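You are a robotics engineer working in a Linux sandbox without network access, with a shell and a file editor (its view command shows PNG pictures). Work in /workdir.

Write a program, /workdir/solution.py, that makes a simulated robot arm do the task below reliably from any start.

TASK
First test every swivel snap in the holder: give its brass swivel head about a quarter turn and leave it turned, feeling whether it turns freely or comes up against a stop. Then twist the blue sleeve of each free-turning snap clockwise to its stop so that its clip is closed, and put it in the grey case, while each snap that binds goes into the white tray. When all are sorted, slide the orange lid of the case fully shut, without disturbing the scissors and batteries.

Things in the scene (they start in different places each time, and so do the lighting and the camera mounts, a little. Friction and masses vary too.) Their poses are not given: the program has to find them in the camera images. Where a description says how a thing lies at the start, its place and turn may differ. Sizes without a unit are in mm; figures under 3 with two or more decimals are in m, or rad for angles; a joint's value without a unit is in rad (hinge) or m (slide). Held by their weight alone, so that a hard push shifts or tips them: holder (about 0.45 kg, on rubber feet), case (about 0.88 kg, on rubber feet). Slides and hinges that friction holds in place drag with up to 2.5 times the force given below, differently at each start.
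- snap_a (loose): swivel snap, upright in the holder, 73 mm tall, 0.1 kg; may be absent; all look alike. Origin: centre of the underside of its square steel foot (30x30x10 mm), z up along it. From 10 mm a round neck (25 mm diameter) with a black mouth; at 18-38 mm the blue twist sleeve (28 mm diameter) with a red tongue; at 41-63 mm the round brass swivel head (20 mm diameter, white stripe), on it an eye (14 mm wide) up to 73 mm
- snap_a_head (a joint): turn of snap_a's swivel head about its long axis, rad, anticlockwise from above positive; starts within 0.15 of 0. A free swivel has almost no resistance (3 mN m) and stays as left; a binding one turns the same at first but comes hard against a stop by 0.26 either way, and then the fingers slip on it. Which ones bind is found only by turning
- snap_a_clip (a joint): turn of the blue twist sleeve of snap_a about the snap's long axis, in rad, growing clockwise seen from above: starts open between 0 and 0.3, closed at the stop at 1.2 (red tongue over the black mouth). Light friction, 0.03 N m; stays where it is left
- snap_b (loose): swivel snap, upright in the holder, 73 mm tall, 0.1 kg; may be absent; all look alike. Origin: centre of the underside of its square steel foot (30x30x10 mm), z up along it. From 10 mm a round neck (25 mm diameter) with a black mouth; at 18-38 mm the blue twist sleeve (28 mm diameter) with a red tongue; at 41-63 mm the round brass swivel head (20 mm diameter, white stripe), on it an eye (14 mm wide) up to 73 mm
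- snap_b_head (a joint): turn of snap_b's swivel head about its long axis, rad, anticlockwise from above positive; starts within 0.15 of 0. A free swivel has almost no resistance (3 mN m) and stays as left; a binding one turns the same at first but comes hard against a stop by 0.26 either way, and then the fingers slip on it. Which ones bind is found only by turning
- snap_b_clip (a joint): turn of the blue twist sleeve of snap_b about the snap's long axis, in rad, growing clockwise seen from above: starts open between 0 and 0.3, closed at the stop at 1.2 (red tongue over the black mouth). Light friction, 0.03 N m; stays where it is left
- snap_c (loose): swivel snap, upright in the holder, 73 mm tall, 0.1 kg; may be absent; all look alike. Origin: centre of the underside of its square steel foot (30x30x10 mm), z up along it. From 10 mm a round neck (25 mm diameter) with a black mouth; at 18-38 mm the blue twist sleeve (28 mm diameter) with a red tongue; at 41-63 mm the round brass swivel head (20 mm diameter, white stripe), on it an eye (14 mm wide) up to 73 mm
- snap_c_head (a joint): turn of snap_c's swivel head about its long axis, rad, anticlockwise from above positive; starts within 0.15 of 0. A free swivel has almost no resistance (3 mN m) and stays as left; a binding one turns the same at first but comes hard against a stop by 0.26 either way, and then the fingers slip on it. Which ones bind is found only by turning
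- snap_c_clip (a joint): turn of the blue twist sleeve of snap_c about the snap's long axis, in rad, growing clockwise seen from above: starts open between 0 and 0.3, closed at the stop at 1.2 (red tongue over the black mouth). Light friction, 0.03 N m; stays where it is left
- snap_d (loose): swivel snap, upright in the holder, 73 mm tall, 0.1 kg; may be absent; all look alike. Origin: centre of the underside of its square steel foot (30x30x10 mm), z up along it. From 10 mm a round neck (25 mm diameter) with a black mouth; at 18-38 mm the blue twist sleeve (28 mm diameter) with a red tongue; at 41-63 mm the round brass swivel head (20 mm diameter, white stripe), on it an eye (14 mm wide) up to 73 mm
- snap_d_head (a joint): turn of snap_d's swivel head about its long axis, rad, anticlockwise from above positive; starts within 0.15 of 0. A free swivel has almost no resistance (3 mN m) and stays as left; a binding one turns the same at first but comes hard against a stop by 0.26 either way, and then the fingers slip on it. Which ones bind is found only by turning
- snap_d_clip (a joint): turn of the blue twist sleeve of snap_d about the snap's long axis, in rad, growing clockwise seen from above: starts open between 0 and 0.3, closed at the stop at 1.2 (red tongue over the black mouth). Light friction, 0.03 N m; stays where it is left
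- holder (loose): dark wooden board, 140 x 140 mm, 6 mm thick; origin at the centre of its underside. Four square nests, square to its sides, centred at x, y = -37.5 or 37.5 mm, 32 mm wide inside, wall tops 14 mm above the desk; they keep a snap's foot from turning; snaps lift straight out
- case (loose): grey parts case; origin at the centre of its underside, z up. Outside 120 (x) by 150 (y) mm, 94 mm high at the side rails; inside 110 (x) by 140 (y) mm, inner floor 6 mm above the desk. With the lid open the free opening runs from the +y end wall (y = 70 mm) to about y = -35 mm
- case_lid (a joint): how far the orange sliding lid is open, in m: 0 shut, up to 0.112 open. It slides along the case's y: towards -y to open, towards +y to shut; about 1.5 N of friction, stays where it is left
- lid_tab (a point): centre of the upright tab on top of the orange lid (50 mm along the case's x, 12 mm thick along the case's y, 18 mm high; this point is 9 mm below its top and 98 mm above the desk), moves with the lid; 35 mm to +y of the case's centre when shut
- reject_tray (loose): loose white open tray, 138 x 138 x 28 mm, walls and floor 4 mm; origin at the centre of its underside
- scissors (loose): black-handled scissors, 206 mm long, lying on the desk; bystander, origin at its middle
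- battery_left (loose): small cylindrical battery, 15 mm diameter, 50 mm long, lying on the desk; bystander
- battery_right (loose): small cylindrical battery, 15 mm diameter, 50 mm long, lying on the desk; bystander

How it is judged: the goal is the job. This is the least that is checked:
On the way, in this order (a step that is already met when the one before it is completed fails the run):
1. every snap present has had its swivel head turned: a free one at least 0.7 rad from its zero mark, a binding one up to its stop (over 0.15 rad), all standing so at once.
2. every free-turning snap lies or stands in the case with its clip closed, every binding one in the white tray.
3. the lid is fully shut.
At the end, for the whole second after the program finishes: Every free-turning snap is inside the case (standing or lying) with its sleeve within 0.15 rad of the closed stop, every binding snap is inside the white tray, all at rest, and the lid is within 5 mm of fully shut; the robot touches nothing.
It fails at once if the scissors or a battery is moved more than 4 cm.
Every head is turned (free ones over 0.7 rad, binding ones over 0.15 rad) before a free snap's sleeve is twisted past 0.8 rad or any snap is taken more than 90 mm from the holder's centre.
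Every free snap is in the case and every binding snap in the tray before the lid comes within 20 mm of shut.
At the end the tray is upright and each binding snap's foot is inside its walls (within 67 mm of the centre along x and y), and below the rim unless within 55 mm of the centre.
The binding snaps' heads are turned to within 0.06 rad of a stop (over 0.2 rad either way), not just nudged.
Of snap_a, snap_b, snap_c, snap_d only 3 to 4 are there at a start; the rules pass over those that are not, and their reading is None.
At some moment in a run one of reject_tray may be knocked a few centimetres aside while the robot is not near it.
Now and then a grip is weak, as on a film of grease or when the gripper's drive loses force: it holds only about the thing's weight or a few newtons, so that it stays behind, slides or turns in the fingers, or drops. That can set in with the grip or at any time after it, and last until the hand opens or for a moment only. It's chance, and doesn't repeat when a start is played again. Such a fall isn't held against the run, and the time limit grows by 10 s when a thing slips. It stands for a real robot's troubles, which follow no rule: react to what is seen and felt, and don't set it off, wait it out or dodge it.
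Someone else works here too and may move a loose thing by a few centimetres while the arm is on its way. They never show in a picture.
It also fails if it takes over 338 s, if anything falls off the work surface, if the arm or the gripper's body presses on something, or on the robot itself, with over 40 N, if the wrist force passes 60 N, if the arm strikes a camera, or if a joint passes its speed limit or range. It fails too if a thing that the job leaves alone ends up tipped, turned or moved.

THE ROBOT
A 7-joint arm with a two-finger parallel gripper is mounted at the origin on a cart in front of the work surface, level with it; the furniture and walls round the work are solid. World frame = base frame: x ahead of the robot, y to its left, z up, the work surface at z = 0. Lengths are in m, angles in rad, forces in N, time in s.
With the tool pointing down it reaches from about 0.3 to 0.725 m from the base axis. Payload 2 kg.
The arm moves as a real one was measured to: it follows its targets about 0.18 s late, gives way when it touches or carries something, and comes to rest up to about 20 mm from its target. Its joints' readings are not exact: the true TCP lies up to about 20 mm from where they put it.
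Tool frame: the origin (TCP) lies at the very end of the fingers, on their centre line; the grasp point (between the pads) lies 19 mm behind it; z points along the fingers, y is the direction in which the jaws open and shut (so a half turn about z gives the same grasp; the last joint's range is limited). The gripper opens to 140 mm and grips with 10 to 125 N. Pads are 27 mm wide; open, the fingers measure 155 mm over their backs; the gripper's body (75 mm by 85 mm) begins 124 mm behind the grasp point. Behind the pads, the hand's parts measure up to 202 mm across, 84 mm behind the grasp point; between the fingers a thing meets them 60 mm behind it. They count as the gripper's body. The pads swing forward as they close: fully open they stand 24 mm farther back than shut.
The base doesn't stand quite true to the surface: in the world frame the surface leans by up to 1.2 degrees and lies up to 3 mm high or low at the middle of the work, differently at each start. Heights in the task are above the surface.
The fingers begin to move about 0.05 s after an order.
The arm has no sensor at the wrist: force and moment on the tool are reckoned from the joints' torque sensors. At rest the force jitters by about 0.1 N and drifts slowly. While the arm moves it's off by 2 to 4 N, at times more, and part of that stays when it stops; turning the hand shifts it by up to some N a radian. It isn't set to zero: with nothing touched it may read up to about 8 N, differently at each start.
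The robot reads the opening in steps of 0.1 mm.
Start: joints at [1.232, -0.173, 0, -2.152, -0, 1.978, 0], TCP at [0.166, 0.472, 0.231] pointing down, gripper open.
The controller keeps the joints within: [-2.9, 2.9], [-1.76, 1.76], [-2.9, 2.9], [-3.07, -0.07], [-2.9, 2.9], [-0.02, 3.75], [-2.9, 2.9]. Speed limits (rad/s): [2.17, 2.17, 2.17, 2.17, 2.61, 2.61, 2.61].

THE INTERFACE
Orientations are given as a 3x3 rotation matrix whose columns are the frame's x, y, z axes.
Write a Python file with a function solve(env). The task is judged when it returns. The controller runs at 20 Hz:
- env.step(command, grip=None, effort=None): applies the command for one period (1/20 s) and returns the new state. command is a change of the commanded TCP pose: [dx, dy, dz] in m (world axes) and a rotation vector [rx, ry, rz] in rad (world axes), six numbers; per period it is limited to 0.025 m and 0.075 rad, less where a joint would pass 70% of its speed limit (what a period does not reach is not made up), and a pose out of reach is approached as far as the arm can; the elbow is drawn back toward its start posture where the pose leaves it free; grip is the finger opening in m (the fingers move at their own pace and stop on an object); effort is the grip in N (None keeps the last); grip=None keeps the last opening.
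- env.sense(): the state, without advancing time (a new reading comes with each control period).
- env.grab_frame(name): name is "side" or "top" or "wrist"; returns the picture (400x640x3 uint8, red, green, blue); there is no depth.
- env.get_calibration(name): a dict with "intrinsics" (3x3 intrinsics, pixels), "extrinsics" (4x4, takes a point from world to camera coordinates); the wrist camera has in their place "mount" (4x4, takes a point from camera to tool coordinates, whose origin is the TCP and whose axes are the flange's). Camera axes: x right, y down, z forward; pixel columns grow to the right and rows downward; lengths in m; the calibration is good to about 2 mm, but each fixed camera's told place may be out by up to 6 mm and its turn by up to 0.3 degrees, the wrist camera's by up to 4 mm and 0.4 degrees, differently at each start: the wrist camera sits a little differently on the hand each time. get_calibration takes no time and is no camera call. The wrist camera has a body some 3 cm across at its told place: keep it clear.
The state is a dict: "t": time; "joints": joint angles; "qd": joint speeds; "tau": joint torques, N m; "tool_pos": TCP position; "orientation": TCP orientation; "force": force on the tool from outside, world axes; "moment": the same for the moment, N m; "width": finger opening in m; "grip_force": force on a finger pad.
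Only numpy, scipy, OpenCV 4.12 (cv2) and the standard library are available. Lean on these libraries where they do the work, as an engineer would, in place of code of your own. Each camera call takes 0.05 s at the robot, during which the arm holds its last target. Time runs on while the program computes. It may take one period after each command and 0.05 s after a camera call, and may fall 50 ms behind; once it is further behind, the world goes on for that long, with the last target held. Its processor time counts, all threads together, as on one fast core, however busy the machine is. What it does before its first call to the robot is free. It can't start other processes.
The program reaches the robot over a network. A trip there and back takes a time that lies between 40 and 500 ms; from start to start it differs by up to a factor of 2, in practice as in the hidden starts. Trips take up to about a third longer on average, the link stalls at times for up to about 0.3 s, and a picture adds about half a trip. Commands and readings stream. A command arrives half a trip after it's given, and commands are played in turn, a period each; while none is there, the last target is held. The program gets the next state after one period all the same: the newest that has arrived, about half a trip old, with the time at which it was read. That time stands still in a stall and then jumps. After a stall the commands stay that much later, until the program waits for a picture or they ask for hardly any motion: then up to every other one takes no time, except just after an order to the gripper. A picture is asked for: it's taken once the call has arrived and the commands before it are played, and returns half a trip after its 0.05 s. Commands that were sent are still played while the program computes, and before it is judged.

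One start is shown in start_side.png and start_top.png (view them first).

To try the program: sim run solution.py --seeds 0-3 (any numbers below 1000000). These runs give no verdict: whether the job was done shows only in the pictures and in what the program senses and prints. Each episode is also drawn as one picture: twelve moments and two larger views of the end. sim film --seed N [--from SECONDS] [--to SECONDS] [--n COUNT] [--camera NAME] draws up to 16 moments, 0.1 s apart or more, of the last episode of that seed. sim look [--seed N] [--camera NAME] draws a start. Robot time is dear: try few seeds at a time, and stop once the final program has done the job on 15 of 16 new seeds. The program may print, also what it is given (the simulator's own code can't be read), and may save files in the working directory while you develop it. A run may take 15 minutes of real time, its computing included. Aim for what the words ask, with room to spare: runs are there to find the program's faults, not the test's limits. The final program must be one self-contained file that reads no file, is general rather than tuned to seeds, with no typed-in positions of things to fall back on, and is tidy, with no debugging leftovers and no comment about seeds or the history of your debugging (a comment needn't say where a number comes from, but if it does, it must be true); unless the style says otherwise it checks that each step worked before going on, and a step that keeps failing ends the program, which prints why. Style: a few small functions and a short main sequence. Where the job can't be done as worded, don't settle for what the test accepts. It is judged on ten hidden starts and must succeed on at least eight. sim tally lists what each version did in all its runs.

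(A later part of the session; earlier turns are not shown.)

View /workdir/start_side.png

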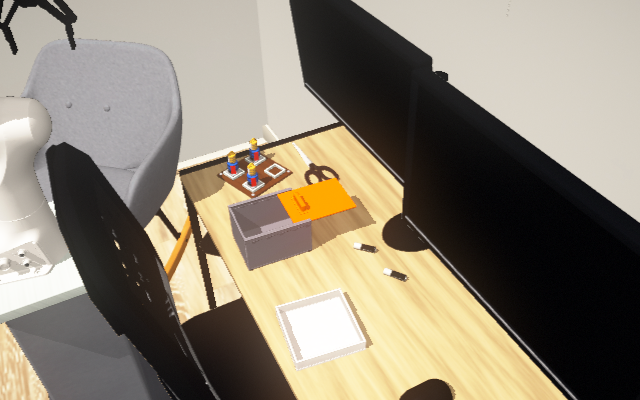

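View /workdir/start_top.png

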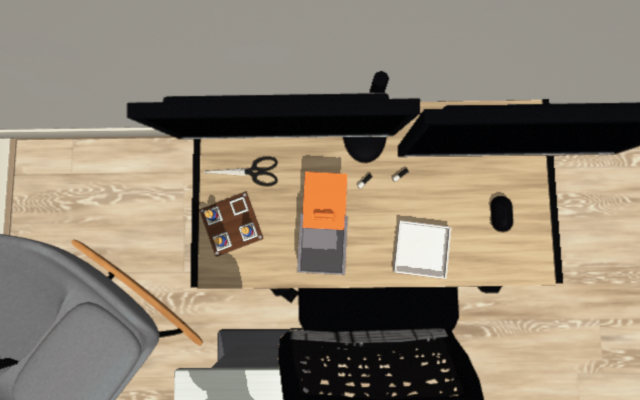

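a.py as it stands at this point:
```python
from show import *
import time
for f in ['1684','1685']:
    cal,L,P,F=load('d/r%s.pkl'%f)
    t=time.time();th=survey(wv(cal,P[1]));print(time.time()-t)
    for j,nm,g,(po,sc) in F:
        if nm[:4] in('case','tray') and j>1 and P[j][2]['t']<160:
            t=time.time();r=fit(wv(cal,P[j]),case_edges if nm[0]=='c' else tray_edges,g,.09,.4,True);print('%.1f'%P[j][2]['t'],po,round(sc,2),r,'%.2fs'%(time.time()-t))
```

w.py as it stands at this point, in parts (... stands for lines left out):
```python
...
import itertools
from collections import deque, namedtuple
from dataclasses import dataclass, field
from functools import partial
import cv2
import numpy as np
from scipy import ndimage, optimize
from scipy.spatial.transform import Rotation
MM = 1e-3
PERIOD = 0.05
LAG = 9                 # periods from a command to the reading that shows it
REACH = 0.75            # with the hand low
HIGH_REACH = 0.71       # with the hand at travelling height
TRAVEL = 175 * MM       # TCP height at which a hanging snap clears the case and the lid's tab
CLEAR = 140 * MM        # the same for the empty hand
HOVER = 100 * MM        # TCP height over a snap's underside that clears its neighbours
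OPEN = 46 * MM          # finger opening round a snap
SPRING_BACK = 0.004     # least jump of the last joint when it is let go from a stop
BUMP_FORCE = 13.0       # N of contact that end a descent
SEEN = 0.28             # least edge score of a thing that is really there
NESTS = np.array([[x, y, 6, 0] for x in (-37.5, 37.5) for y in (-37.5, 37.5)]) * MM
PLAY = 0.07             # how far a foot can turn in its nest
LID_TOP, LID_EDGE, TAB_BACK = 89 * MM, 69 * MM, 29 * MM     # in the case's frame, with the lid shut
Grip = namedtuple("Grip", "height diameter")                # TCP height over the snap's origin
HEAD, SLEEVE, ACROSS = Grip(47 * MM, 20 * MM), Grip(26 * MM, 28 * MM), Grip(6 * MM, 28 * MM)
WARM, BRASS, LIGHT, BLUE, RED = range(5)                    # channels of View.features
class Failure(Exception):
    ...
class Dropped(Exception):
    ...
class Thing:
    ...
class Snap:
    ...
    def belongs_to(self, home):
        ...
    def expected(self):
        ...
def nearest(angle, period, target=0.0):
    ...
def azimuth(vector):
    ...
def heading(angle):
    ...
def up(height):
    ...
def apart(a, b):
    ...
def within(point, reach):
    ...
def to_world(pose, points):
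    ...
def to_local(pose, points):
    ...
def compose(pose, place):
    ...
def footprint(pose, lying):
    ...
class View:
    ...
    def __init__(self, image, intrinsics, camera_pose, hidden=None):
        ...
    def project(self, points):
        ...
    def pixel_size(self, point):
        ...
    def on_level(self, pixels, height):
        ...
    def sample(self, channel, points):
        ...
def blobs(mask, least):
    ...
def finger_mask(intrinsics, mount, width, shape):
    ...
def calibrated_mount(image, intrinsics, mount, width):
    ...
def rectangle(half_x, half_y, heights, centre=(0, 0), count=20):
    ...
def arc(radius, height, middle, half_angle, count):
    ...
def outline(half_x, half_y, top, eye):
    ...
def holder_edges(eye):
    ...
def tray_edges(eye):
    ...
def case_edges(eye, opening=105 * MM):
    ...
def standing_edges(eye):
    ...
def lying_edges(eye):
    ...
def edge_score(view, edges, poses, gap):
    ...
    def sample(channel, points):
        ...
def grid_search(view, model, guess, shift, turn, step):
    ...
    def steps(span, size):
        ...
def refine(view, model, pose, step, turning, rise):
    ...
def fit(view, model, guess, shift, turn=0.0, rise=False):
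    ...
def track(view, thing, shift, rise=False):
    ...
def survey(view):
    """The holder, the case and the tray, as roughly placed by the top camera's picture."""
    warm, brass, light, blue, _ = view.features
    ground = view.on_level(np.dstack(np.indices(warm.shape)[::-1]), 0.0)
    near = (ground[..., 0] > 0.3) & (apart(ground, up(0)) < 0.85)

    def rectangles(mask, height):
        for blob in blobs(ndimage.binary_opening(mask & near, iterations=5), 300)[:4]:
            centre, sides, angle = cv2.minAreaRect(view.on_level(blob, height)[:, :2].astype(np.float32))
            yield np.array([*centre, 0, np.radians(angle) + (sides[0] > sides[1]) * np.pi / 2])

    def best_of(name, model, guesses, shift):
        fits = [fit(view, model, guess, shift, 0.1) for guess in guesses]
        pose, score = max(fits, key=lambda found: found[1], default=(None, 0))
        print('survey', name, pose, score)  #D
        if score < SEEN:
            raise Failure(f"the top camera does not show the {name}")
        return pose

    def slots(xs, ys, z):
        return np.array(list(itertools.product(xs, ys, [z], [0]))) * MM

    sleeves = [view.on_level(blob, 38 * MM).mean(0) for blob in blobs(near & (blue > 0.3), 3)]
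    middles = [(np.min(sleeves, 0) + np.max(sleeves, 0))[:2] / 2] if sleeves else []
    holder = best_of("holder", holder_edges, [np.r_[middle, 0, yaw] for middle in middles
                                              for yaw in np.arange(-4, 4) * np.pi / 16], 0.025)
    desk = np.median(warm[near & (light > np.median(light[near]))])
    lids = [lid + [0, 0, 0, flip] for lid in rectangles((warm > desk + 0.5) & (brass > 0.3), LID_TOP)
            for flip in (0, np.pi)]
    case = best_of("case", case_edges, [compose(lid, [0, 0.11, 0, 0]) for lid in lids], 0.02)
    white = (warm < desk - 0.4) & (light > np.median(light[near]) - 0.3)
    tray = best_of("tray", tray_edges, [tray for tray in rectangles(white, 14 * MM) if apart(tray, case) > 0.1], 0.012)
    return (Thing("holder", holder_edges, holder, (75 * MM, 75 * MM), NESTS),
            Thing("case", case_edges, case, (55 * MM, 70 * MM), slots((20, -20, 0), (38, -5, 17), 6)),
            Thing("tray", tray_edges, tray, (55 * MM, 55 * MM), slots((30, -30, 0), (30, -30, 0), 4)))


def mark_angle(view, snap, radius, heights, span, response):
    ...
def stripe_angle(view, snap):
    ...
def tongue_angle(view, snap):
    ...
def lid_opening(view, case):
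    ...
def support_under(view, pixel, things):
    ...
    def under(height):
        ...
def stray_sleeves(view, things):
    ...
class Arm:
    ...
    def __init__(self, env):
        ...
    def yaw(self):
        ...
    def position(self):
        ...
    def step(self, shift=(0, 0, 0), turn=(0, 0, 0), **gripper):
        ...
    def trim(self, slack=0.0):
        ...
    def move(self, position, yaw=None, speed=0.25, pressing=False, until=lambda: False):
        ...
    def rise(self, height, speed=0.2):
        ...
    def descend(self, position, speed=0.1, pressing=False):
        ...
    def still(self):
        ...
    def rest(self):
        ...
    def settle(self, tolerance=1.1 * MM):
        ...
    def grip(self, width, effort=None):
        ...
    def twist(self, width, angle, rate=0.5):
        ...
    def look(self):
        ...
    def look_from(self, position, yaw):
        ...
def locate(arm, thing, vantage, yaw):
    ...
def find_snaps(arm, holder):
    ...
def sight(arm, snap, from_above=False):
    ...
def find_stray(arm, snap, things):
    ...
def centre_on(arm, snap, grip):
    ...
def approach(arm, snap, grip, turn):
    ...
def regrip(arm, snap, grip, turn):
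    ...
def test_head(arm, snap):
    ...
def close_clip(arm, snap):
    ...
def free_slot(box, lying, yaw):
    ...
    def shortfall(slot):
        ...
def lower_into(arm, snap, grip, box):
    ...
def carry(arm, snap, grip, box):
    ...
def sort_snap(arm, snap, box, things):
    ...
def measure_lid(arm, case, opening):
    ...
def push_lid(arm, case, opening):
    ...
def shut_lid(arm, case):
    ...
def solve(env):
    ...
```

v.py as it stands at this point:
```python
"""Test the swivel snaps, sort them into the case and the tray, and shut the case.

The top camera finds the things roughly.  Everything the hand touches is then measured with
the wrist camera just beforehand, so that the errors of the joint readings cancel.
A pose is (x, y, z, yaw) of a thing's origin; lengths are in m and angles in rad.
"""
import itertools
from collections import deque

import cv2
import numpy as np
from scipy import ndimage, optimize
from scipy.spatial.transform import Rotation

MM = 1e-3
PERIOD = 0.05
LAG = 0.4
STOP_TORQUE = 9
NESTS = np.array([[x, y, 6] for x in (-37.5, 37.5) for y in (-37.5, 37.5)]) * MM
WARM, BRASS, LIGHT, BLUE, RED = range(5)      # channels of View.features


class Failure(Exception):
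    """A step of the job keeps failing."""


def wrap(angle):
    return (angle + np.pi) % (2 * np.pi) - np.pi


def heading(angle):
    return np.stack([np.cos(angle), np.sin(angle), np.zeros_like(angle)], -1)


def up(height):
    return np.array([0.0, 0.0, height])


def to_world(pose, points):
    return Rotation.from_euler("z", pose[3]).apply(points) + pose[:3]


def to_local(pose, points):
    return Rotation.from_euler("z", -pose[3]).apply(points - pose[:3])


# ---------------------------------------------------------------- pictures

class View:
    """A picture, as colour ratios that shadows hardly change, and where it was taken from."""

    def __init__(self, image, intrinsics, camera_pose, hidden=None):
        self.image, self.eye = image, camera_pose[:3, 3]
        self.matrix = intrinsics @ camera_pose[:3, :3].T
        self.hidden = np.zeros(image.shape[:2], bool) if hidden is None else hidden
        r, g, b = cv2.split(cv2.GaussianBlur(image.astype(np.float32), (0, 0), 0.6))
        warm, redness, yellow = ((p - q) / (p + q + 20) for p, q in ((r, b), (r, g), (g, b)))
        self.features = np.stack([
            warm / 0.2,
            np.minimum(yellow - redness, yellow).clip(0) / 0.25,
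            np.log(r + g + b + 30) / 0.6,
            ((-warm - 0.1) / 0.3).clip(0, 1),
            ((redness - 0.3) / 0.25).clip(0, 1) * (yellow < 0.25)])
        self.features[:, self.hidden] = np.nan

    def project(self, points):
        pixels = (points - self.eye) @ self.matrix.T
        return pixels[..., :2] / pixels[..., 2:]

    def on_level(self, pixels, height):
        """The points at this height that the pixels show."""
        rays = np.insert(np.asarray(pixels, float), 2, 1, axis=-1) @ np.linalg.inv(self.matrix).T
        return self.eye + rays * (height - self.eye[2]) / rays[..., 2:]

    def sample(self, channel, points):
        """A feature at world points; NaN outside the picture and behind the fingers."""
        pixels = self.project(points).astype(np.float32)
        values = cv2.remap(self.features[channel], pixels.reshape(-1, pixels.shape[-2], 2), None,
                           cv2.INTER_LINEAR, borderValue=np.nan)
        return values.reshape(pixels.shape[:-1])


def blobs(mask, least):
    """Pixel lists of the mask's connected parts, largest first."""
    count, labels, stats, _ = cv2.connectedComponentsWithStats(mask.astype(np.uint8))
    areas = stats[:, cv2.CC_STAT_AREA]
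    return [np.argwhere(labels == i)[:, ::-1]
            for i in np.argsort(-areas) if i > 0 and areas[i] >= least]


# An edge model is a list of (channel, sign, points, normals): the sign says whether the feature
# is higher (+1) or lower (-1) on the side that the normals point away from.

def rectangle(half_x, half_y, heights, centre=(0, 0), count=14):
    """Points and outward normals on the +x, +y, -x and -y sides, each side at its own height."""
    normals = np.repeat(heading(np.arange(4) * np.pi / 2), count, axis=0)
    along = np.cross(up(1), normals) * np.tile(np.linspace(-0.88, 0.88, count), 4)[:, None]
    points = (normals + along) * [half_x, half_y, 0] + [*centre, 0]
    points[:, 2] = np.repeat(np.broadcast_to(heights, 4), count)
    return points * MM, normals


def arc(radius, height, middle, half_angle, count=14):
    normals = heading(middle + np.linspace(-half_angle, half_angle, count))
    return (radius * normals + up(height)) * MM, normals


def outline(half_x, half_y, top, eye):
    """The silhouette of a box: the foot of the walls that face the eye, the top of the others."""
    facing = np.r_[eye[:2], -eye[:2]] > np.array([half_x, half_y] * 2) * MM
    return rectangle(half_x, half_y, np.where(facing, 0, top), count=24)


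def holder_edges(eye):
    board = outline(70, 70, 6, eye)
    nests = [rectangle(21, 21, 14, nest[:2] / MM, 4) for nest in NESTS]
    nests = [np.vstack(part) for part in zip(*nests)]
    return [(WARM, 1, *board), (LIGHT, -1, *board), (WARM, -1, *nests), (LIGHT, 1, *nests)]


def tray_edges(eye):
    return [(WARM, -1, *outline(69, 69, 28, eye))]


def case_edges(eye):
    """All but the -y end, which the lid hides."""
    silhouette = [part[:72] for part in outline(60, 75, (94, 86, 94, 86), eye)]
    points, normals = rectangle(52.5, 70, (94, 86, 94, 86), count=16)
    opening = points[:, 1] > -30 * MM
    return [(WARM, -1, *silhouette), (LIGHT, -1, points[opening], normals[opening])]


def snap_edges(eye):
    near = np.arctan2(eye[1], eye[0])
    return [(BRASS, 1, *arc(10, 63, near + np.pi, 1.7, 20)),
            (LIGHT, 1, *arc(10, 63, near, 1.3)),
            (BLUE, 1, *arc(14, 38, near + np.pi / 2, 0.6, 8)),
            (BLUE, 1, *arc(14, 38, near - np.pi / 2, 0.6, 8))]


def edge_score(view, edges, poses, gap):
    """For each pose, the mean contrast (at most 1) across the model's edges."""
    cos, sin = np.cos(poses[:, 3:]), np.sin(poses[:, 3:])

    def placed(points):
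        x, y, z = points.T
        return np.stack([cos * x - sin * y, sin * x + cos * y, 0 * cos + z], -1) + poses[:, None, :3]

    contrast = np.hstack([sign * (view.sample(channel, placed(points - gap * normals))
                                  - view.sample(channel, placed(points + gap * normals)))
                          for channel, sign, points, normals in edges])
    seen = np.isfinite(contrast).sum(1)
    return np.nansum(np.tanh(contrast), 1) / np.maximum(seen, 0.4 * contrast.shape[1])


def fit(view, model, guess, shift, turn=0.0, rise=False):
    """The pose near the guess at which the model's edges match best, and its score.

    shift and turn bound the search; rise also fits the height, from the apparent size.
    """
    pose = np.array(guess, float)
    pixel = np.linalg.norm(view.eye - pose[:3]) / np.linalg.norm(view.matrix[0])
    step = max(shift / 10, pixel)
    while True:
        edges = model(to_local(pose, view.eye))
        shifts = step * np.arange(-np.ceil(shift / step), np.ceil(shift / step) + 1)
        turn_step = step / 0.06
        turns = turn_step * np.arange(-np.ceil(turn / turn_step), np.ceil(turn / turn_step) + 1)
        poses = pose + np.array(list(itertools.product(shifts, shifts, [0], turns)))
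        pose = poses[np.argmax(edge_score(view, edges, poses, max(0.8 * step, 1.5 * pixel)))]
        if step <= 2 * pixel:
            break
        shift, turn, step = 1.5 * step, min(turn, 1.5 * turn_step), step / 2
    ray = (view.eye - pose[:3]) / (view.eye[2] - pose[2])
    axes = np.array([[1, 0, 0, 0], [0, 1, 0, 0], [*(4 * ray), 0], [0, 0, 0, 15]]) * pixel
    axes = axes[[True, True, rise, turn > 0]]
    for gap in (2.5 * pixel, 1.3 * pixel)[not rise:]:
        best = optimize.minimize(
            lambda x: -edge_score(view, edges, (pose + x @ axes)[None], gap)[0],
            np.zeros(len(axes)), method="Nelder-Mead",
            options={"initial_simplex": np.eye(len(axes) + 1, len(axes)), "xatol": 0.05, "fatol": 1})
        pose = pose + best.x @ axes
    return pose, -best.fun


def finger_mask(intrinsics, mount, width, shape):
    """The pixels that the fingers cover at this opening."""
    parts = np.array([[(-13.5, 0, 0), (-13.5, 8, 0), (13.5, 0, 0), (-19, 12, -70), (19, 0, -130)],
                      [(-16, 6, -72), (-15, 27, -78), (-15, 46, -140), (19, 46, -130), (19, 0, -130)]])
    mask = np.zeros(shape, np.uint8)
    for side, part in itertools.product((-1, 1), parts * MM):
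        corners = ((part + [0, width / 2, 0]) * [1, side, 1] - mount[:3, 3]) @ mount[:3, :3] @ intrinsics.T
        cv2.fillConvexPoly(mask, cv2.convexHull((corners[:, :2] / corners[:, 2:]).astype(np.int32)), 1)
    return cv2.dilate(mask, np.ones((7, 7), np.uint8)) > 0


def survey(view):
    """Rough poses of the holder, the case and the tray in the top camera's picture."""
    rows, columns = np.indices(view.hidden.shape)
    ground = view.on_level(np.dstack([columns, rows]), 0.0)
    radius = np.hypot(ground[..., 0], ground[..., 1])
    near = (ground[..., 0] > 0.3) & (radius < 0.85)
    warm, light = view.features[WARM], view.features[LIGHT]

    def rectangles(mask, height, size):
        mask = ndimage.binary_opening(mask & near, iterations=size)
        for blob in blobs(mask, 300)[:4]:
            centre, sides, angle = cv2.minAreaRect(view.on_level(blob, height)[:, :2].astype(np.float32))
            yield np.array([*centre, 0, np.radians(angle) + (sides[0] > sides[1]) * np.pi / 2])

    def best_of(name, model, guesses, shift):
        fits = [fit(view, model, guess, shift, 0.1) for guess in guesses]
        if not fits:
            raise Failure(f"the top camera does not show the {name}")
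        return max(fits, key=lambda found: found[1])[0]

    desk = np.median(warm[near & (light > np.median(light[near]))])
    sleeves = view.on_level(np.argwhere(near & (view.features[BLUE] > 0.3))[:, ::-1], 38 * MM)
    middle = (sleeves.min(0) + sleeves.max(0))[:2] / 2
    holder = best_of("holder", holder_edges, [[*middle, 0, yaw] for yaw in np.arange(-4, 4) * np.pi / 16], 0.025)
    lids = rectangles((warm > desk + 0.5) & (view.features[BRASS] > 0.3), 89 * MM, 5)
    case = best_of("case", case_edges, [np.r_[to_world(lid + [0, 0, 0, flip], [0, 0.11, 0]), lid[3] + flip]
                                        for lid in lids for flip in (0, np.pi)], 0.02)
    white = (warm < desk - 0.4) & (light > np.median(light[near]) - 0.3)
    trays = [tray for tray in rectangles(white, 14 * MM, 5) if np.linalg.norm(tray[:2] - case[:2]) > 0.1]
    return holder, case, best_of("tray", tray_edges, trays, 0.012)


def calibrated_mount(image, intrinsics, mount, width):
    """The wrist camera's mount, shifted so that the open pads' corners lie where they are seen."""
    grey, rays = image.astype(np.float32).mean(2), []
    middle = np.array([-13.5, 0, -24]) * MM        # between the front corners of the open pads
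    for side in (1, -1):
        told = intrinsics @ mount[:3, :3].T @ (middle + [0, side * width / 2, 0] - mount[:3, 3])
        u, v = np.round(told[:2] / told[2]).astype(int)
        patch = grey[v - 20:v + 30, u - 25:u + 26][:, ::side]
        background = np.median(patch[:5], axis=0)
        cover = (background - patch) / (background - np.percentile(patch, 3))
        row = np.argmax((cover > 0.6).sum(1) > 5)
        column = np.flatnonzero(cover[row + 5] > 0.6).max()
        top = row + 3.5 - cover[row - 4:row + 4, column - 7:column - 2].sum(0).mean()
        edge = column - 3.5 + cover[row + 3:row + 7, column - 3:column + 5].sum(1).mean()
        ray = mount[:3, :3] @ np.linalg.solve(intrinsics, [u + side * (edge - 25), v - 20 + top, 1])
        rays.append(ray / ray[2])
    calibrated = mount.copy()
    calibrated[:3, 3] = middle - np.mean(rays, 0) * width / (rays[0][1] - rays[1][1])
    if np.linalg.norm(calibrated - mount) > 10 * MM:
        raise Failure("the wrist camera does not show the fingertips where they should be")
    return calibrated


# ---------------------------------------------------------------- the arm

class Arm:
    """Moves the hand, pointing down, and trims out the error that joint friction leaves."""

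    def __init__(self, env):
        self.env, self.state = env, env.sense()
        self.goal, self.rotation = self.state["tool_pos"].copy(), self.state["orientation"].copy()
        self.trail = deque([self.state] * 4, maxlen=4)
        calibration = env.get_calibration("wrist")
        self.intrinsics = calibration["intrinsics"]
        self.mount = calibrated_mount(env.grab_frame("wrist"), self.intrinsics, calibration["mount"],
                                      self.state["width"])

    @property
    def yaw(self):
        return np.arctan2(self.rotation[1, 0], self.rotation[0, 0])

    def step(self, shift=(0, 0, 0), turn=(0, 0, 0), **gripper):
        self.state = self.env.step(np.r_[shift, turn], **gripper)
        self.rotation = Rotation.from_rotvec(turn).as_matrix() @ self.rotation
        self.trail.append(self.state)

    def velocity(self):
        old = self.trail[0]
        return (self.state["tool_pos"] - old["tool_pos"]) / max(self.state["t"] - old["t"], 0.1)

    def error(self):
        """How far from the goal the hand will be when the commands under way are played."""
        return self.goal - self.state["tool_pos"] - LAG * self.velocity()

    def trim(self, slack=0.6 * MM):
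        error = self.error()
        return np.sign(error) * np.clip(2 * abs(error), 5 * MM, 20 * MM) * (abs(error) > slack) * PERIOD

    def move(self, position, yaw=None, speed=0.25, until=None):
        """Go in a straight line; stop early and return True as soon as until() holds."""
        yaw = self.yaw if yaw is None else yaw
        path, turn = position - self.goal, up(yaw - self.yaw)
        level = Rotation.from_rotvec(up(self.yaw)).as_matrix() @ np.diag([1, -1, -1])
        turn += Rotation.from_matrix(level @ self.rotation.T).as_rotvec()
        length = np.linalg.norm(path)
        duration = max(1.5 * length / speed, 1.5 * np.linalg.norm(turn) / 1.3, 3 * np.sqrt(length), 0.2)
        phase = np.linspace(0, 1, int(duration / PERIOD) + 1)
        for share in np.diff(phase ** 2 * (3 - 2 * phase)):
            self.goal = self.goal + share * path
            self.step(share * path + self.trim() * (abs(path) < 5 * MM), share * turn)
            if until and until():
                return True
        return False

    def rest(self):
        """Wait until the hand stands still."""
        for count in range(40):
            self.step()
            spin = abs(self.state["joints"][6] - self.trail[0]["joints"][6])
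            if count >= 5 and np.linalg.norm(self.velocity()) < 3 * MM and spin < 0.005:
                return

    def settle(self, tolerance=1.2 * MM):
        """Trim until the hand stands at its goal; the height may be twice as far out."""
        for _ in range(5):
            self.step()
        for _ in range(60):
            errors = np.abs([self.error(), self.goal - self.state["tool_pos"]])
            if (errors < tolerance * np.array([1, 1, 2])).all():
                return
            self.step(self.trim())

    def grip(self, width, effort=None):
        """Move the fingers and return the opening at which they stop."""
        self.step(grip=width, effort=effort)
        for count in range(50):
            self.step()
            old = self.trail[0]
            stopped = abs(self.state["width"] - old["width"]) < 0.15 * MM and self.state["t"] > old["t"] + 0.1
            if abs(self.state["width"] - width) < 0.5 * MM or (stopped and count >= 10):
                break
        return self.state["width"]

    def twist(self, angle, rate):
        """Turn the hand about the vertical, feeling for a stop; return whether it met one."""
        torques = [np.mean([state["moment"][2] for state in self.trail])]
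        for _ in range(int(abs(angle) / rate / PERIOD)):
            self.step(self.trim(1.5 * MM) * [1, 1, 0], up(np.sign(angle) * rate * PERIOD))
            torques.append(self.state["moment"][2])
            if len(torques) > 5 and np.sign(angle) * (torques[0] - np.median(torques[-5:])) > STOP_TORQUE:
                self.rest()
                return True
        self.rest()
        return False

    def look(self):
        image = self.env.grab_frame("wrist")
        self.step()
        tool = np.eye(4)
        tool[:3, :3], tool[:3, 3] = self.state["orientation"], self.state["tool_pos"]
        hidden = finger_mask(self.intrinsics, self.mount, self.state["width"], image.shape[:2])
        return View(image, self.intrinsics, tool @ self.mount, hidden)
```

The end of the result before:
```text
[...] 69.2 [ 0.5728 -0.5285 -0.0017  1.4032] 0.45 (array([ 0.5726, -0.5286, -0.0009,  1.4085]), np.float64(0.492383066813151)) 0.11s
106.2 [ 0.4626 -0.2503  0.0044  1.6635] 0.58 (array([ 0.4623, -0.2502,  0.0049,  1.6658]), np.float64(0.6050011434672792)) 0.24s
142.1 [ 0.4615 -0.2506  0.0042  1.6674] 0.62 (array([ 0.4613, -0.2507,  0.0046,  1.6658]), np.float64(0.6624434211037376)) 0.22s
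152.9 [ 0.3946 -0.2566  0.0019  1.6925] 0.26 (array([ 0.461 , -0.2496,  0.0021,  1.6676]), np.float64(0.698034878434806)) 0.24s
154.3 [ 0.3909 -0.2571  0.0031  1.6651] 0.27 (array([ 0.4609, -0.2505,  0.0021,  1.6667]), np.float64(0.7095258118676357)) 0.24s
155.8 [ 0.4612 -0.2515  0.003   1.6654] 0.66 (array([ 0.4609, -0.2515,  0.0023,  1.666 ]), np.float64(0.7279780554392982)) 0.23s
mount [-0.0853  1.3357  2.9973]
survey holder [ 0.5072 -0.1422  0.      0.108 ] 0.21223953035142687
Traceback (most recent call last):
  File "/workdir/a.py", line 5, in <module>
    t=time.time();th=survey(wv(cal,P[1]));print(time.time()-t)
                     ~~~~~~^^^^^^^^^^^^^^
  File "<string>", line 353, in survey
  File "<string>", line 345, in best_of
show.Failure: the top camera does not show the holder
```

```bash
cd /workdir; python3 - <<'E'
s=open('w.py').read()
a=s.index('    sleeves = [view.on_level');b=s.index('    desk = np.median')
s=s[:a]+'''    sleeves = view.on_level(np.argwhere(near & (blue > 0.2))[:, ::-1], 38 * MM)
    holder = best_of("holder", holder_edges, [np.r_[np.median(sleeves, 0)[:2], 0, 0]] if len(sleeves) else [],
                     0.065, np.pi / 4)
'''+s[b:]
s=s.replace("def best_of(name, model, guesses, shift):\n        fits = [fit(view, model, guess, shift, 0.1)","def best_of(name, model, guesses, shift, turn=0.1):\n        fits = [fit(view, model, guess, shift, turn)")
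open('w.py','w').write(s)
E
python3 a.py; cat w.py devwrap.py > dev.py; sim run dev.py --seeds 4-7 > o.txt; cat o.txt
```

```text
mount [ 3.0902  1.2315 -1.0619]
survey holder [ 0.5076 -0.0259  0.     -0.2609] 0.6759417321946886
survey case [ 0.4587 -0.234   0.      1.6834] 0.5517672584170387
survey tray [ 0.5135 -0.4897  0.      1.4239] 0.5408994674682617
0.44737672805786133
68.0 [ 0.5726 -0.5287 -0.0017  1.4078] 0.46 (array([ 0.5727, -0.5286, -0.0023,  1.4064]), np.float64(0.5020572533041744)) 0.12s
69.2 [ 0.5728 -0.5285 -0.0017  1.4032] 0.45 (array([ 0.5726, -0.5286, -0.0009,  1.4085]), np.float64(0.492383066813151)) 0.12s
106.2 [ 0.4626 -0.2503  0.0044  1.6635] 0.58 (array([ 0.4623, -0.2502,  0.0049,  1.6658]), np.float64(0.6050011434672792)) 0.24s
142.1 [ 0.4615 -0.2506  0.0042  1.6674] 0.62 (array([ 0.4613, -0.2507,  0.0046,  1.6658]), np.float64(0.6624434211037376)) 0.23s
152.9 [ 0.3946 -0.2566  0.0019  1.6925] 0.26 (array([ 0.461 , -0.2496,  0.0021,  1.6676]), np.float64(0.698034878434806)) 0.24s
154.3 [ 0.3909 -0.2571  0.0031  1.6651] 0.27 (array([ 0.4609, -0.2505,  0.0021,  1.6667]), np.float64(0.7095258118676357)) 0.25s
155.8 [ 0.4612 -0.2515  0.003   1.6654] 0.66 (array([ 0.4609, -0.2515,  0.0023,  1.666 ]), np.float64(0.7279780554392982)) 0.25s
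mount [-0.0853  1.3357  2.9973]
survey holder [ 0.5251 -0.1399  0.      0.1109] 0.569317552778456
survey case [ 0.4611 -0.3198  0.      1.6849] 0.47225591871473527
survey tray [ 0.4801 -0.5374  0.      2.6168] 0.47559585571289065
0.4028146266937256
71.0 [ 0.4729 -0.5122  0.0061  2.5921] 0.48 (array([ 0.4729, -0.5122,  0.0064,  2.5925]), np.float64(0.4970612298874628)) 0.12s
106.2 [ 0.4607 -0.333   0.0109  1.6679] 0.6 (array([ 0.4531, -0.3338,  0.011 ,  1.6655]), np.float64(0.6217616573794857)) 0.25s
135.7 [ 0.4602 -0.3342  0.0097  1.6612] 0.62 (array([ 0.4599, -0.3341,  0.0093,  1.6621]), np.float64(0.6392243087932628)) 0.22s
148.5 [ 0.3903 -0.3393  0.0085  1.6558] 0.26 (array([ 0.4594, -0.333 ,  0.008 ,  1.6645]), np.float64(0.7073145464432141)) 0.22s
149.9 [ 0.4596 -0.3339  0.0083  1.6601] 0.67 (array([ 0.4593, -0.334 ,  0.0075,  1.6615]), np.float64(0.7204271346803696)) 0.22s
157.5 [ 0.4602 -0.3293  0.0083  1.6618] 0.43 (array([ 0.4594, -0.3295,  0.007 ,  1.6608]), np.float64(0.5190515995025635)) 0.26s
159.9 [ 0.4605 -0.3303  0.0083  1.665 ] 0.66 (array([ 0.4595, -0.3301,  0.0063,  1.6598]), np.float64(0.5338270108993739)) 0.28s
seed 4: ran (149.44 s, 2.16 s of it while the program computed)
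  peaks (forces smoothed over 0.04 s; joint_speed as a share of its limit): {'wrist_N': 7.4, 'joint_speed': 0.54}
  printed:
    0.2 mount [ 1.0971  0.2598 -2.3605]
    0.8 survey holder [0.497  0.0147 0.     0.1041] 0.6660450829399956
    0.8 survey case [ 0.4621 -0.1531  0.      1.7048] 0.5196118430485801
    0.8 survey tray [ 0.5813 -0.3741  0.      2.768 ] 0.48407726287841796
    6.2   track holder [ 0.5126 -0.0006  0.001   0.0956] 0.66 moved 0.022
    6.2 snaps [0.55 0.01 0.46 0.4 ] 0.16196956957947162 0.09555410184348397
    8.4   track holder [ 0.5128 -0.0022  0.0011  0.0969] 0.65 moved 0.002
    11.8    off [-1.3673  5.195  -0.8595]
    12.9    off [-0.5033  1.7035  0.7687]
    16.6    twist 0.80 gf 9.7 dq 0.0060
    16.9   head 0.28 True [0.5107 0.0039 0.0011 0.1016]
    19.8   track holder [0.5111 0.0013 0.0003 0.099 ] 0.62 moved 0.003
    24.4    off [-0.6514  1.3291 -0.2852]
    28.3    twist 0.95 gf 9.5 dq 0.0007
    28.6   head 0.76 False [0.51   0.003  0.0003 0.1011]
    32.3    twist 0.80 gf 9.5 dq 0.0008
    32.6   head 1.56 False [0.5096 0.0036 0.0003 0.0998]
    36.8   track holder [0.5118 0.0019 0.0025 0.0973] 0.64 moved 0.003
    41.4    off [-2.6385  1.2604  0.5208]
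    44.1    off [-0.5541  0.025   0.1747]
    47.8    twist 0.80 gf 9.5 dq 0.0057
    48.1   head 0.30 True [0.5109 0.0035 0.0025 0.1001]
    50.9   track holder [0.5113 0.0021 0.0014 0.1027] 0.57 moved 0.001
    53.6    off [-1.3479  2.4739 -0.4856]
    54.7    off [-0.7998  1.1217  0.412 ]
    62.6   track tray [ 0.5853 -0.3967  0.0068  2.7534] 0.51 moved 0.023
    69.3   place [ 0.3127 -0.1723 -4.0208] [0.03  0.03  0.004 0.   ] 0.6847813896961871
    71.7   stands [-0.4244  2.5485]
    76.8   track holder [0.5125 0.0009 0.0016 0.0961] 0.67 moved 0.005
    80.1    off [-2.6763  3.7739 -0.1522]
    81.2    off [-1.044   1.9817  1.409 ]
    82.2    off [-0.8094  0.5004  1.5935]
    89.4   track tray [ 0.5851 -0.3962  0.0067  2.7506] 0.46 moved 0.001
    96.4   place [ 0.2837 -0.1397 -4.3731] [ 0.03  -0.03   0.004  0.   ] 0.6719319059278756
    98.8   stands [-0.3048  2.4081]
    103.9   track holder [ 0.5115  0.0002 -0.0007  0.0964] 0.63 moved 0.004
    107.2    off [-2.0004  4.814  -0.2837]
    108.2    off [-0.6942  2.2455  1.3819]
    109.5    off [-0.7075  0.3683  1.4629]
    114.0    twist -1.11 gf 5.3 dq 0.0055
    114.5   clip -0.01 [ 0.5097  0.0035 -0.0007  0.1016]
    116.9    off [-0.5082 -1.034   0.5688]
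    121.5   track case [ 0.465  -0.1704  0.0094  1.6918] 0.56 moved 0.018
    127.5   place [-0.2397 -0.1773 -5.596 ] [0.02  0.038 0.006 0.   ] 0.44837158808335675
    129.8   stands [-6.6865  1.0671]
    132.8   track case [ 0.471  -0.1693  0.0077  1.6927] 0.71 moved 0.013
    132.8 lid 0.10650000000000001
    135.8   track case [ 0.4704 -0.1672  0.0077  1.6936] 0.52 moved 0.002
    135.8   lid 0.1095 [-0.0038 -0.0961  0.1279] [-0.0564  3.6524 -2.3926]
    139.4   track case [ 0.4696 -0.1665  0.0077  1.6953] 0.44 moved 0.001
    139.4   lid 0.1035 [-0.0017 -0.0916  0.0886] [3.3126 4.8112 5.7047]
    141.4   track case [ 0.4703 -0.1662  0.0077  1.6912] 0.40 moved 0.001
    141.4   lid 0.0685 [-0.0015 -0.057   0.0889] [4.4045 4.7802 5.5763]
    143.2   track case [ 0.4704 -0.166   0.0077  1.6928] 0.48 moved 0.000
    143.2   lid 0.0340 [-0.0017 -0.0225  0.0893] [2.683  6.4202 6.1365]
    145.0   track case [ 0.4706 -0.166   0.0077  1.6956] 0.61 moved 0.000
    145.0   lid 0.0013 [-0.0019  0.01    0.0896] [5.09   5.1629 5.6268]
    145.9   track case [ 0.4705 -0.1659  0.0077  1.6963] 0.59 moved 0.000
    145.9   lid 0.0013 [-0.0019  0.0101  0.0896] [5.2617 4.3671 5.141 ]
    148.0   track case [ 0.4698 -0.1677  0.0077  1.692 ] 0.54 moved 0.002
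    148.0   lid 0.0008 [0.0019 0.0311 0.1383] [ 1.0689  4.107  -3.5228]
    148.0 Done: 1 in the case, 2 in the tray, lid shut.
    /workdir/d/r1854.pkl
seed 5: ran (140.27 s, 2.62 s of it while the program computed)
  peaks (forces smoothed over 0.04 s; joint_speed as a share of its limit): {'wrist_N': 5.64, 'joint_speed': 0.55}; upsets: ['reject_tray knocked at 21.3 s']
  printed:
    0.2 mount [ 3.0873  1.2318 -1.0733]
    0.9 survey holder [ 0.5076 -0.0259  0.     -0.2609] 0.6759417321946886
    0.9 survey case [ 0.4587 -0.234   0.      1.6834] 0.5517672584170387
    1.0 survey tray [ 0.5135 -0.4897  0.      1.4239] 0.5408994674682617
    6.4   track holder [ 0.5176 -0.0395  0.0003 -0.2786] 0.76 moved 0.017
    6.4 snaps [0.69 0.67 0.01 0.63] 0.09623090249817956 -0.2785992111339219
    8.7   track holder [ 0.5182 -0.042   0.0009 -0.2787] 0.72 moved 0.003
    12.1    off [-1.1351  4.8174 -0.5789]
    13.2    off [-0.3987  1.2949  0.7693]
    17.1    twist 0.80 gf 9.6 dq 0.0000
    17.4   head 0.92 False [ 0.5167 -0.0361  0.0009 -0.2721]
    20.9    twist 0.65 gf 9.7 dq 0.0002
    21.3   head 1.54 False [ 0.5162 -0.0355  0.0009 -0.2644]
    24.7   track holder [ 0.5178 -0.0366  0.003  -0.2775] 0.63 moved 0.002
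    26.8    off [-1.1694  0.564  -1.1539]
    30.8    twist 0.92 gf 9.0 dq 0.0074
    31.1   head 0.31 True [ 0.5166 -0.0354  0.003  -0.2729]
    34.2   track holder [ 0.5169 -0.0374  0.0013 -0.276 ] 0.71 moved 0.002
    37.1    off [-1.3442  1.1876  0.3705]
    41.0    twist 0.80 gf 9.5 dq 0.0009
    41.5   head 0.75 False [ 0.516  -0.0361  0.0013 -0.2727]
    43.8    off [ 0.5265  0.0577 -0.2851]
    47.5    twist 0.80 gf 9.5 dq 0.0008
    47.9   head 1.47 False [ 0.5159 -0.0358  0.0013 -0.2715]
    50.6   track holder [ 0.5173 -0.0375  0.0029 -0.2744] 0.76 moved 0.002
    53.4    off [-1.2734  2.1787 -0.4126]
    54.8    off [-0.401   0.7718  0.5629]
    62.0   track tray [ 0.5722 -0.5287 -0.0008  1.4108] 0.48 moved 0.070
    63.6   track tray [ 0.5725 -0.5286 -0.0008  1.4069] 0.44 moved 0.000
    69.5   place [ 0.1492 -0.231  -3.7526] [0.03  0.03  0.004 0.   ] 0.7374004574538813
    72.0   stands [-3.5682  0.0511]
    76.7   track holder [ 0.5172 -0.0388  0.0012 -0.2715] 0.70 moved 0.005
    79.9    off [-1.1787  3.3906 -0.1704]
    81.0    off [-0.1927  1.3174  0.839 ]
    85.8    twist -1.33 gf 4.7 dq 0.0038
    86.1   clip -0.09 [ 0.5163 -0.0358  0.0012 -0.2735]
    88.8    off [ 0.7365 -0.7529  0.3556]
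    93.8   track case [ 0.4623 -0.25    0.005   1.668 ] 0.60 moved 0.016
    102.2   place [-5.7882  2.2425 -2.7806] [0.02  0.038 0.006 0.   ] 0.4738515834854014
    104.5   stands [-1.2468  4.4408]
    107.5   track holder [ 0.5171 -0.0386  0.0007 -0.276 ] 0.75 moved 0.002
    110.1    off [-1.8524  3.9719 -1.7167]
    111.2    off [-0.1353  1.9828  0.5777]
    115.8    twist -1.26 gf 4.8 dq 0.0050
    116.2   clip -0.07 [ 0.5158 -0.0358  0.0007 -0.2764]
    118.8    off [ 0.7957 -0.6814  0.4197]
    123.9   track case [ 0.4615 -0.2511  0.0041  1.669 ] 0.61 moved 0.013
    130.1   place [ 0.0964 -0.0951 -3.9789] [ 0.02  -0.005  0.006  0.   ] 0.5182869997087081
    132.4   stands [-4.0294  3.779 ]
    135.8   track case [ 0.461  -0.2498  0.0022  1.6666] 0.70 moved 0.002
    135.8 lid 0.11100000000000002
    138.8   track case [ 0.4386 -0.2491  0.0022  1.6765] 0.39 moved 0.022
    138.8 Stopped: the lid's front edge is not in view.
    /workdir/d/r1855.pkl
seed 6: ran (149.42 s, 2.45 s of it while the program computed)
  peaks (forces smoothed over 0.04 s; joint_speed as a share of its limit): {'wrist_N': 6.8, 'joint_speed': 0.54}; upsets: ['reject_tray knocked at 8.0 s']
  printed:
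    0.2 mount [-0.0884  1.3359  2.986 ]
    0.9 survey holder [ 0.5251 -0.1399  0.      0.1109] 0.569317552778456
    0.9 survey case [ 0.4611 -0.3198  0.      1.6849] 0.47225591871473527
    0.9 survey tray [ 0.4801 -0.5374  0.      2.6168] 0.47559585571289065
    8.2   track holder [ 0.5312 -0.1553  0.0025  0.0907] 0.75 moved 0.017
    8.2 snaps [0.07 0.53 0.56 0.47] 0.10410026793405525 0.09071836899860677
    10.4   track holder [ 0.5323 -0.1556  0.0035  0.0932] 0.69 moved 0.001
    14.0    off [-0.3099  4.822   0.3079]
    15.4    off [-0.6788  1.4612  0.9991]
    19.2    twist 0.80 gf 9.8 dq 0.0003
    19.6   head 0.88 False [ 0.5315 -0.15    0.0035  0.0977]
    23.2    twist 0.69 gf 9.7 dq 0.0005
    23.6   head 1.58 False [ 0.5311 -0.1497  0.0035  0.0983]
    27.1   track holder [ 0.5308 -0.1531  0.0016  0.093 ] 0.68 moved 0.003
    29.6    off [-1.5718  1.6983 -0.025 ]
    32.3    off [-0.7997 -0.0127  1.0548]
    36.0    twist 0.80 gf 9.8 dq 0.0007
    36.4   head 0.83 False [ 0.53   -0.1505  0.0016  0.095 ]
    39.9    twist 0.74 gf 9.7 dq 0.0022
    40.3   head 1.59 False [ 0.5293 -0.1502  0.0016  0.0938]
    44.1   track holder [ 0.5314 -0.1526  0.0041  0.0949] 0.72 moved 0.003
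    47.0    off [-1.0007  1.3225 -0.1972]
    51.1    twist 0.80 gf 9.2 dq 0.0072
    51.7   head 0.27 True [ 0.5309 -0.1503  0.0041  0.0956]
    54.1   track holder [ 0.5312 -0.1518  0.0032  0.0945] 0.71 moved 0.002
    57.6    off [-1.0204  2.4304 -0.0248]
    61.5    off [-0.5542  0.1516  0.752 ]
    68.9   track tray [ 0.4729 -0.5123  0.0064  2.5907] 0.49 moved 0.026
    74.8   place [ 0.1229 -0.2685 -2.3113] [0.03  0.03  0.004 0.   ] 0.6776662488348134
    77.3   stands [0.6045 2.6413]
    82.2   track holder [ 0.5318 -0.1527  0.0046  0.0947] 0.72 moved 0.003
    85.4    off [-1.3918  2.9411 -0.3629]
    86.5    off [-0.2211  1.4861  1.1561]
    91.3    twist -1.36 gf 4.7 dq 0.0048
    91.7   clip -0.01 [ 0.5314 -0.1494  0.0046  0.1034]
    94.2    off [ 0.9163 -0.7753 -0.5891]
    99.3   track case [ 0.4531 -0.3337  0.0111  1.6644] 0.62 moved 0.016
    106.0   place [ 0.2021 -0.2719 -5.1562] [0.02  0.038 0.006 0.   ] 0.5168392977799312
    108.3   stands [-4.1673 -1.0616]
    111.1   track holder [ 0.5305 -0.1536  0.0005  0.0905] 0.71 moved 0.004
    116.0    off [-0.8995  5.4797  0.2968]
    118.0    off [-0.882   1.1228  1.8703]
    122.3    twist -1.12 gf 5.3 dq 0.0065
    122.6   clip -0.02 [ 0.5299 -0.1503  0.0005  0.0957]
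    124.8    off [-0.4624 -1.1899  0.1036]
    129.8   track case [ 0.4598 -0.3341  0.0101  1.6635] 0.59 moved 0.015
    135.7   place [-0.1415  0.0026 -3.3769] [ 0.02  -0.005  0.006  0.   ] 0.5594870793361968
    138.0   stands [-6.2033  5.496 ]
    141.3   track case [ 0.4596 -0.3331  0.0079  1.6636] 0.72 moved 0.002
    141.3 lid 0.10525000000000001
    144.3   track case [ 0.4579 -0.3309  0.0079  1.6658] 0.42 moved 0.003
    144.3   lid 0.1093 [-0.0035 -0.0959  0.1291] [-4.2059 -2.3401  0.1842]
    148.0   track case [ 0.4348 -0.3332  0.0079  1.6675] 0.42 moved 0.023
    148.0   lid 0.1278 [-0.0003 -0.1167  0.0885] [ 0.2228 -0.4931  6.6984]
    148.0 Stopped: the case slides away instead of its lid.
    /workdir/d/r1857.pkl
seed 7: ran (159.64 s, 2.53 s of it while the program computed)
  peaks (forces smoothed over 0.04 s; joint_speed as a share of its limit): {'wrist_N': 8.27, 'joint_speed': 0.55}; upsets: ['reject_tray knocked at 12.8 s']
  printed:
    0.2 mount [-0.1842 -0.7052  1.0007]
    0.9 survey holder [ 0.5358 -0.0573  0.      0.0146] 0.6677918963962131
    0.9 survey case [ 0.4863 -0.2736  0.      1.697 ] 0.6107610672239273
    1.0 survey tray [ 0.474  -0.4786  0.      1.6961] 0.5367678642272949
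    7.9   track holder [ 0.5435 -0.0735  0.0014 -0.0025] 0.73 moved 0.018
    7.9 snaps [0.63 0.5  0.02 0.5 ] 0.26779843626759803 -0.002455489888835796
    10.3   track holder [ 0.5434 -0.0746  0.0022 -0.0002] 0.71 moved 0.001
    14.6    off [-0.6625  3.9223  1.665 ]
    18.0    off [ 0.0157  0.1078 -0.1375]
    21.8    twist 0.80 gf 9.2 dq 0.0001
    22.1   head 0.85 False [ 0.5418 -0.069   0.0022  0.0026]
    25.8    twist 0.73 gf 9.4 dq 0.0003
    26.1   head 1.57 False [ 0.5412 -0.0684  0.0022  0.011 ]
    29.7   track holder [ 0.5437 -0.0696  0.0049 -0.0001] 0.59 moved 0.003
    32.6    off [-1.1598  1.0149 -0.0886]
    36.4    twist 0.82 gf 8.9 dq 0.0059
    36.7   head 0.30 True [ 0.5425 -0.0682  0.0049  0.0013]
    39.7   track holder [ 0.5431 -0.0708  0.0029 -0.0011] 0.68 moved 0.003
    44.5    off [-0.6824  1.2277 -0.0882]
    48.2    twist 0.80 gf 9.4 dq 0.0010
    48.6   head 0.78 False [ 0.5422 -0.0694  0.0029  0.0035]
    52.4    twist 0.79 gf 9.5 dq 0.0012
    52.7   head 1.54 False [ 0.5418 -0.0688  0.0029  0.0046]
    55.7   track holder [ 0.543  -0.0699  0.0047  0.0034] 0.71 moved 0.002
    58.5    off [-1.2905  1.6886 -0.2734]
    59.6    off [-0.5892  0.6228  0.5808]
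    67.6   track tray [ 0.4151 -0.4817 -0.0018  1.682 ] 0.33 moved 0.059
    69.8   track tray [ 0.4142 -0.482  -0.002   1.6761] 0.35 moved 0.001
    75.5   place [ 0.3244 -0.5534 -0.5621] [0.03  0.03  0.004 0.   ] 0.5940862681325866
    78.1   stands [-4.3217  3.4516]
    82.8   track holder [ 0.5423 -0.0713  0.0022  0.0041] 0.67 moved 0.004
    87.2    off [-1.0829  2.878  -1.7456]
    88.4    off [-0.1655  1.1195  0.1362]
    93.3    twist -1.40 gf 4.6 dq 0.0052
    93.7   clip -0.08 [ 0.5413 -0.0693  0.0022  0.0035]
    96.3    off [ 1.0649 -0.3916  0.3896]
    101.3   track case [ 0.4803 -0.29    0.0057  1.6798] 0.58 moved 0.018
    107.4   place [-0.2298  0.0731 -5.6435] [0.02  0.038 0.006 0.   ] 0.5145770261316356
    109.7   stands [-3.2635 -0.466 ]
    112.7   track holder [ 0.543  -0.0715  0.0023 -0.0009] 0.72 moved 0.002
    117.0    off [-1.8643  3.2732 -0.166 ]
    118.1    off [-0.5804  1.7108  1.4242]
    123.1    twist -1.41 gf 4.9 dq 0.0046
    123.5   clip -0.07 [ 0.5419 -0.0686  0.0023 -0.0001]
    125.9    off [ 0.9618 -0.8704  0.0325]
    131.0   track case [ 0.4782 -0.2915  0.0047  1.6779] 0.58 moved 0.006
    137.1   place [-2.1587  1.5128 -2.3278] [ 0.02  -0.005  0.006  0.   ] 0.5585309452522523
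    139.6   stands [-4.7453  4.2619]
    142.8   track case [ 0.4856 -0.29    0.0032  1.6804] 0.63 moved 0.002
    142.8 lid 0.10875000000000001
    145.9   track case [ 0.485  -0.2882  0.0032  1.6772] 0.52 moved 0.002
    145.9   lid 0.1113 [-0.0024 -0.0982  0.1293] [-3.2459 -6.3535  0.5143]
    149.4   track case [ 0.4842 -0.2872  0.0032  1.6799] 0.50 moved 0.001
    149.4   lid 0.1078 [-0.0016 -0.096   0.0905] [-0.3509 -4.2983  8.2874]
    151.4   track case [ 0.4851 -0.2871  0.0032  1.6777] 0.50 moved 0.001
    151.4   lid 0.0725 [-0.0015 -0.0608  0.09  ] [-1.2748 -5.7717  6.8627]
    153.4   track case [ 0.4852 -0.287   0.0032  1.6799] 0.67 moved 0.000
    153.4   lid 0.0370 [-0.0019 -0.0253  0.0896] [ 0.8902 -4.0354  5.0482]
    155.3   track case [ 0.4855 -0.287   0.0032  1.682 ] 0.65 moved 0.000
    155.3   lid 0.0013 [-0.002   0.0101  0.0891] [ 0.8982 -5.2925  5.5633]
    156.2   track case [ 0.4853 -0.287   0.0032  1.6819] 0.62 moved 0.000
    156.2   lid 0.0013 [-0.002   0.0103  0.0891] [ 1.535  -3.9741  5.0092]
    158.2   track case [ 0.4855 -0.2892  0.0032  1.6813] 0.51 moved 0.002
    158.2   lid 0.0008 [0.0027 0.0269 0.1377] [-1.0574 -5.949  -0.7893]
    158.2 Done: 2 in the case, 1 in the tray, lid shut.
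    /workdir/d/r1858.pkl
seed 4 drawn, picture: /workdir/pics/film_14_4.png
seed 5 drawn, picture: /workdir/pics/film_14_5.png
seed 6 drawn, picture: /workdir/pics/film_14_6.png
seed 7 drawn, picture: /workdir/pics/film_14_7.png
4 run
```

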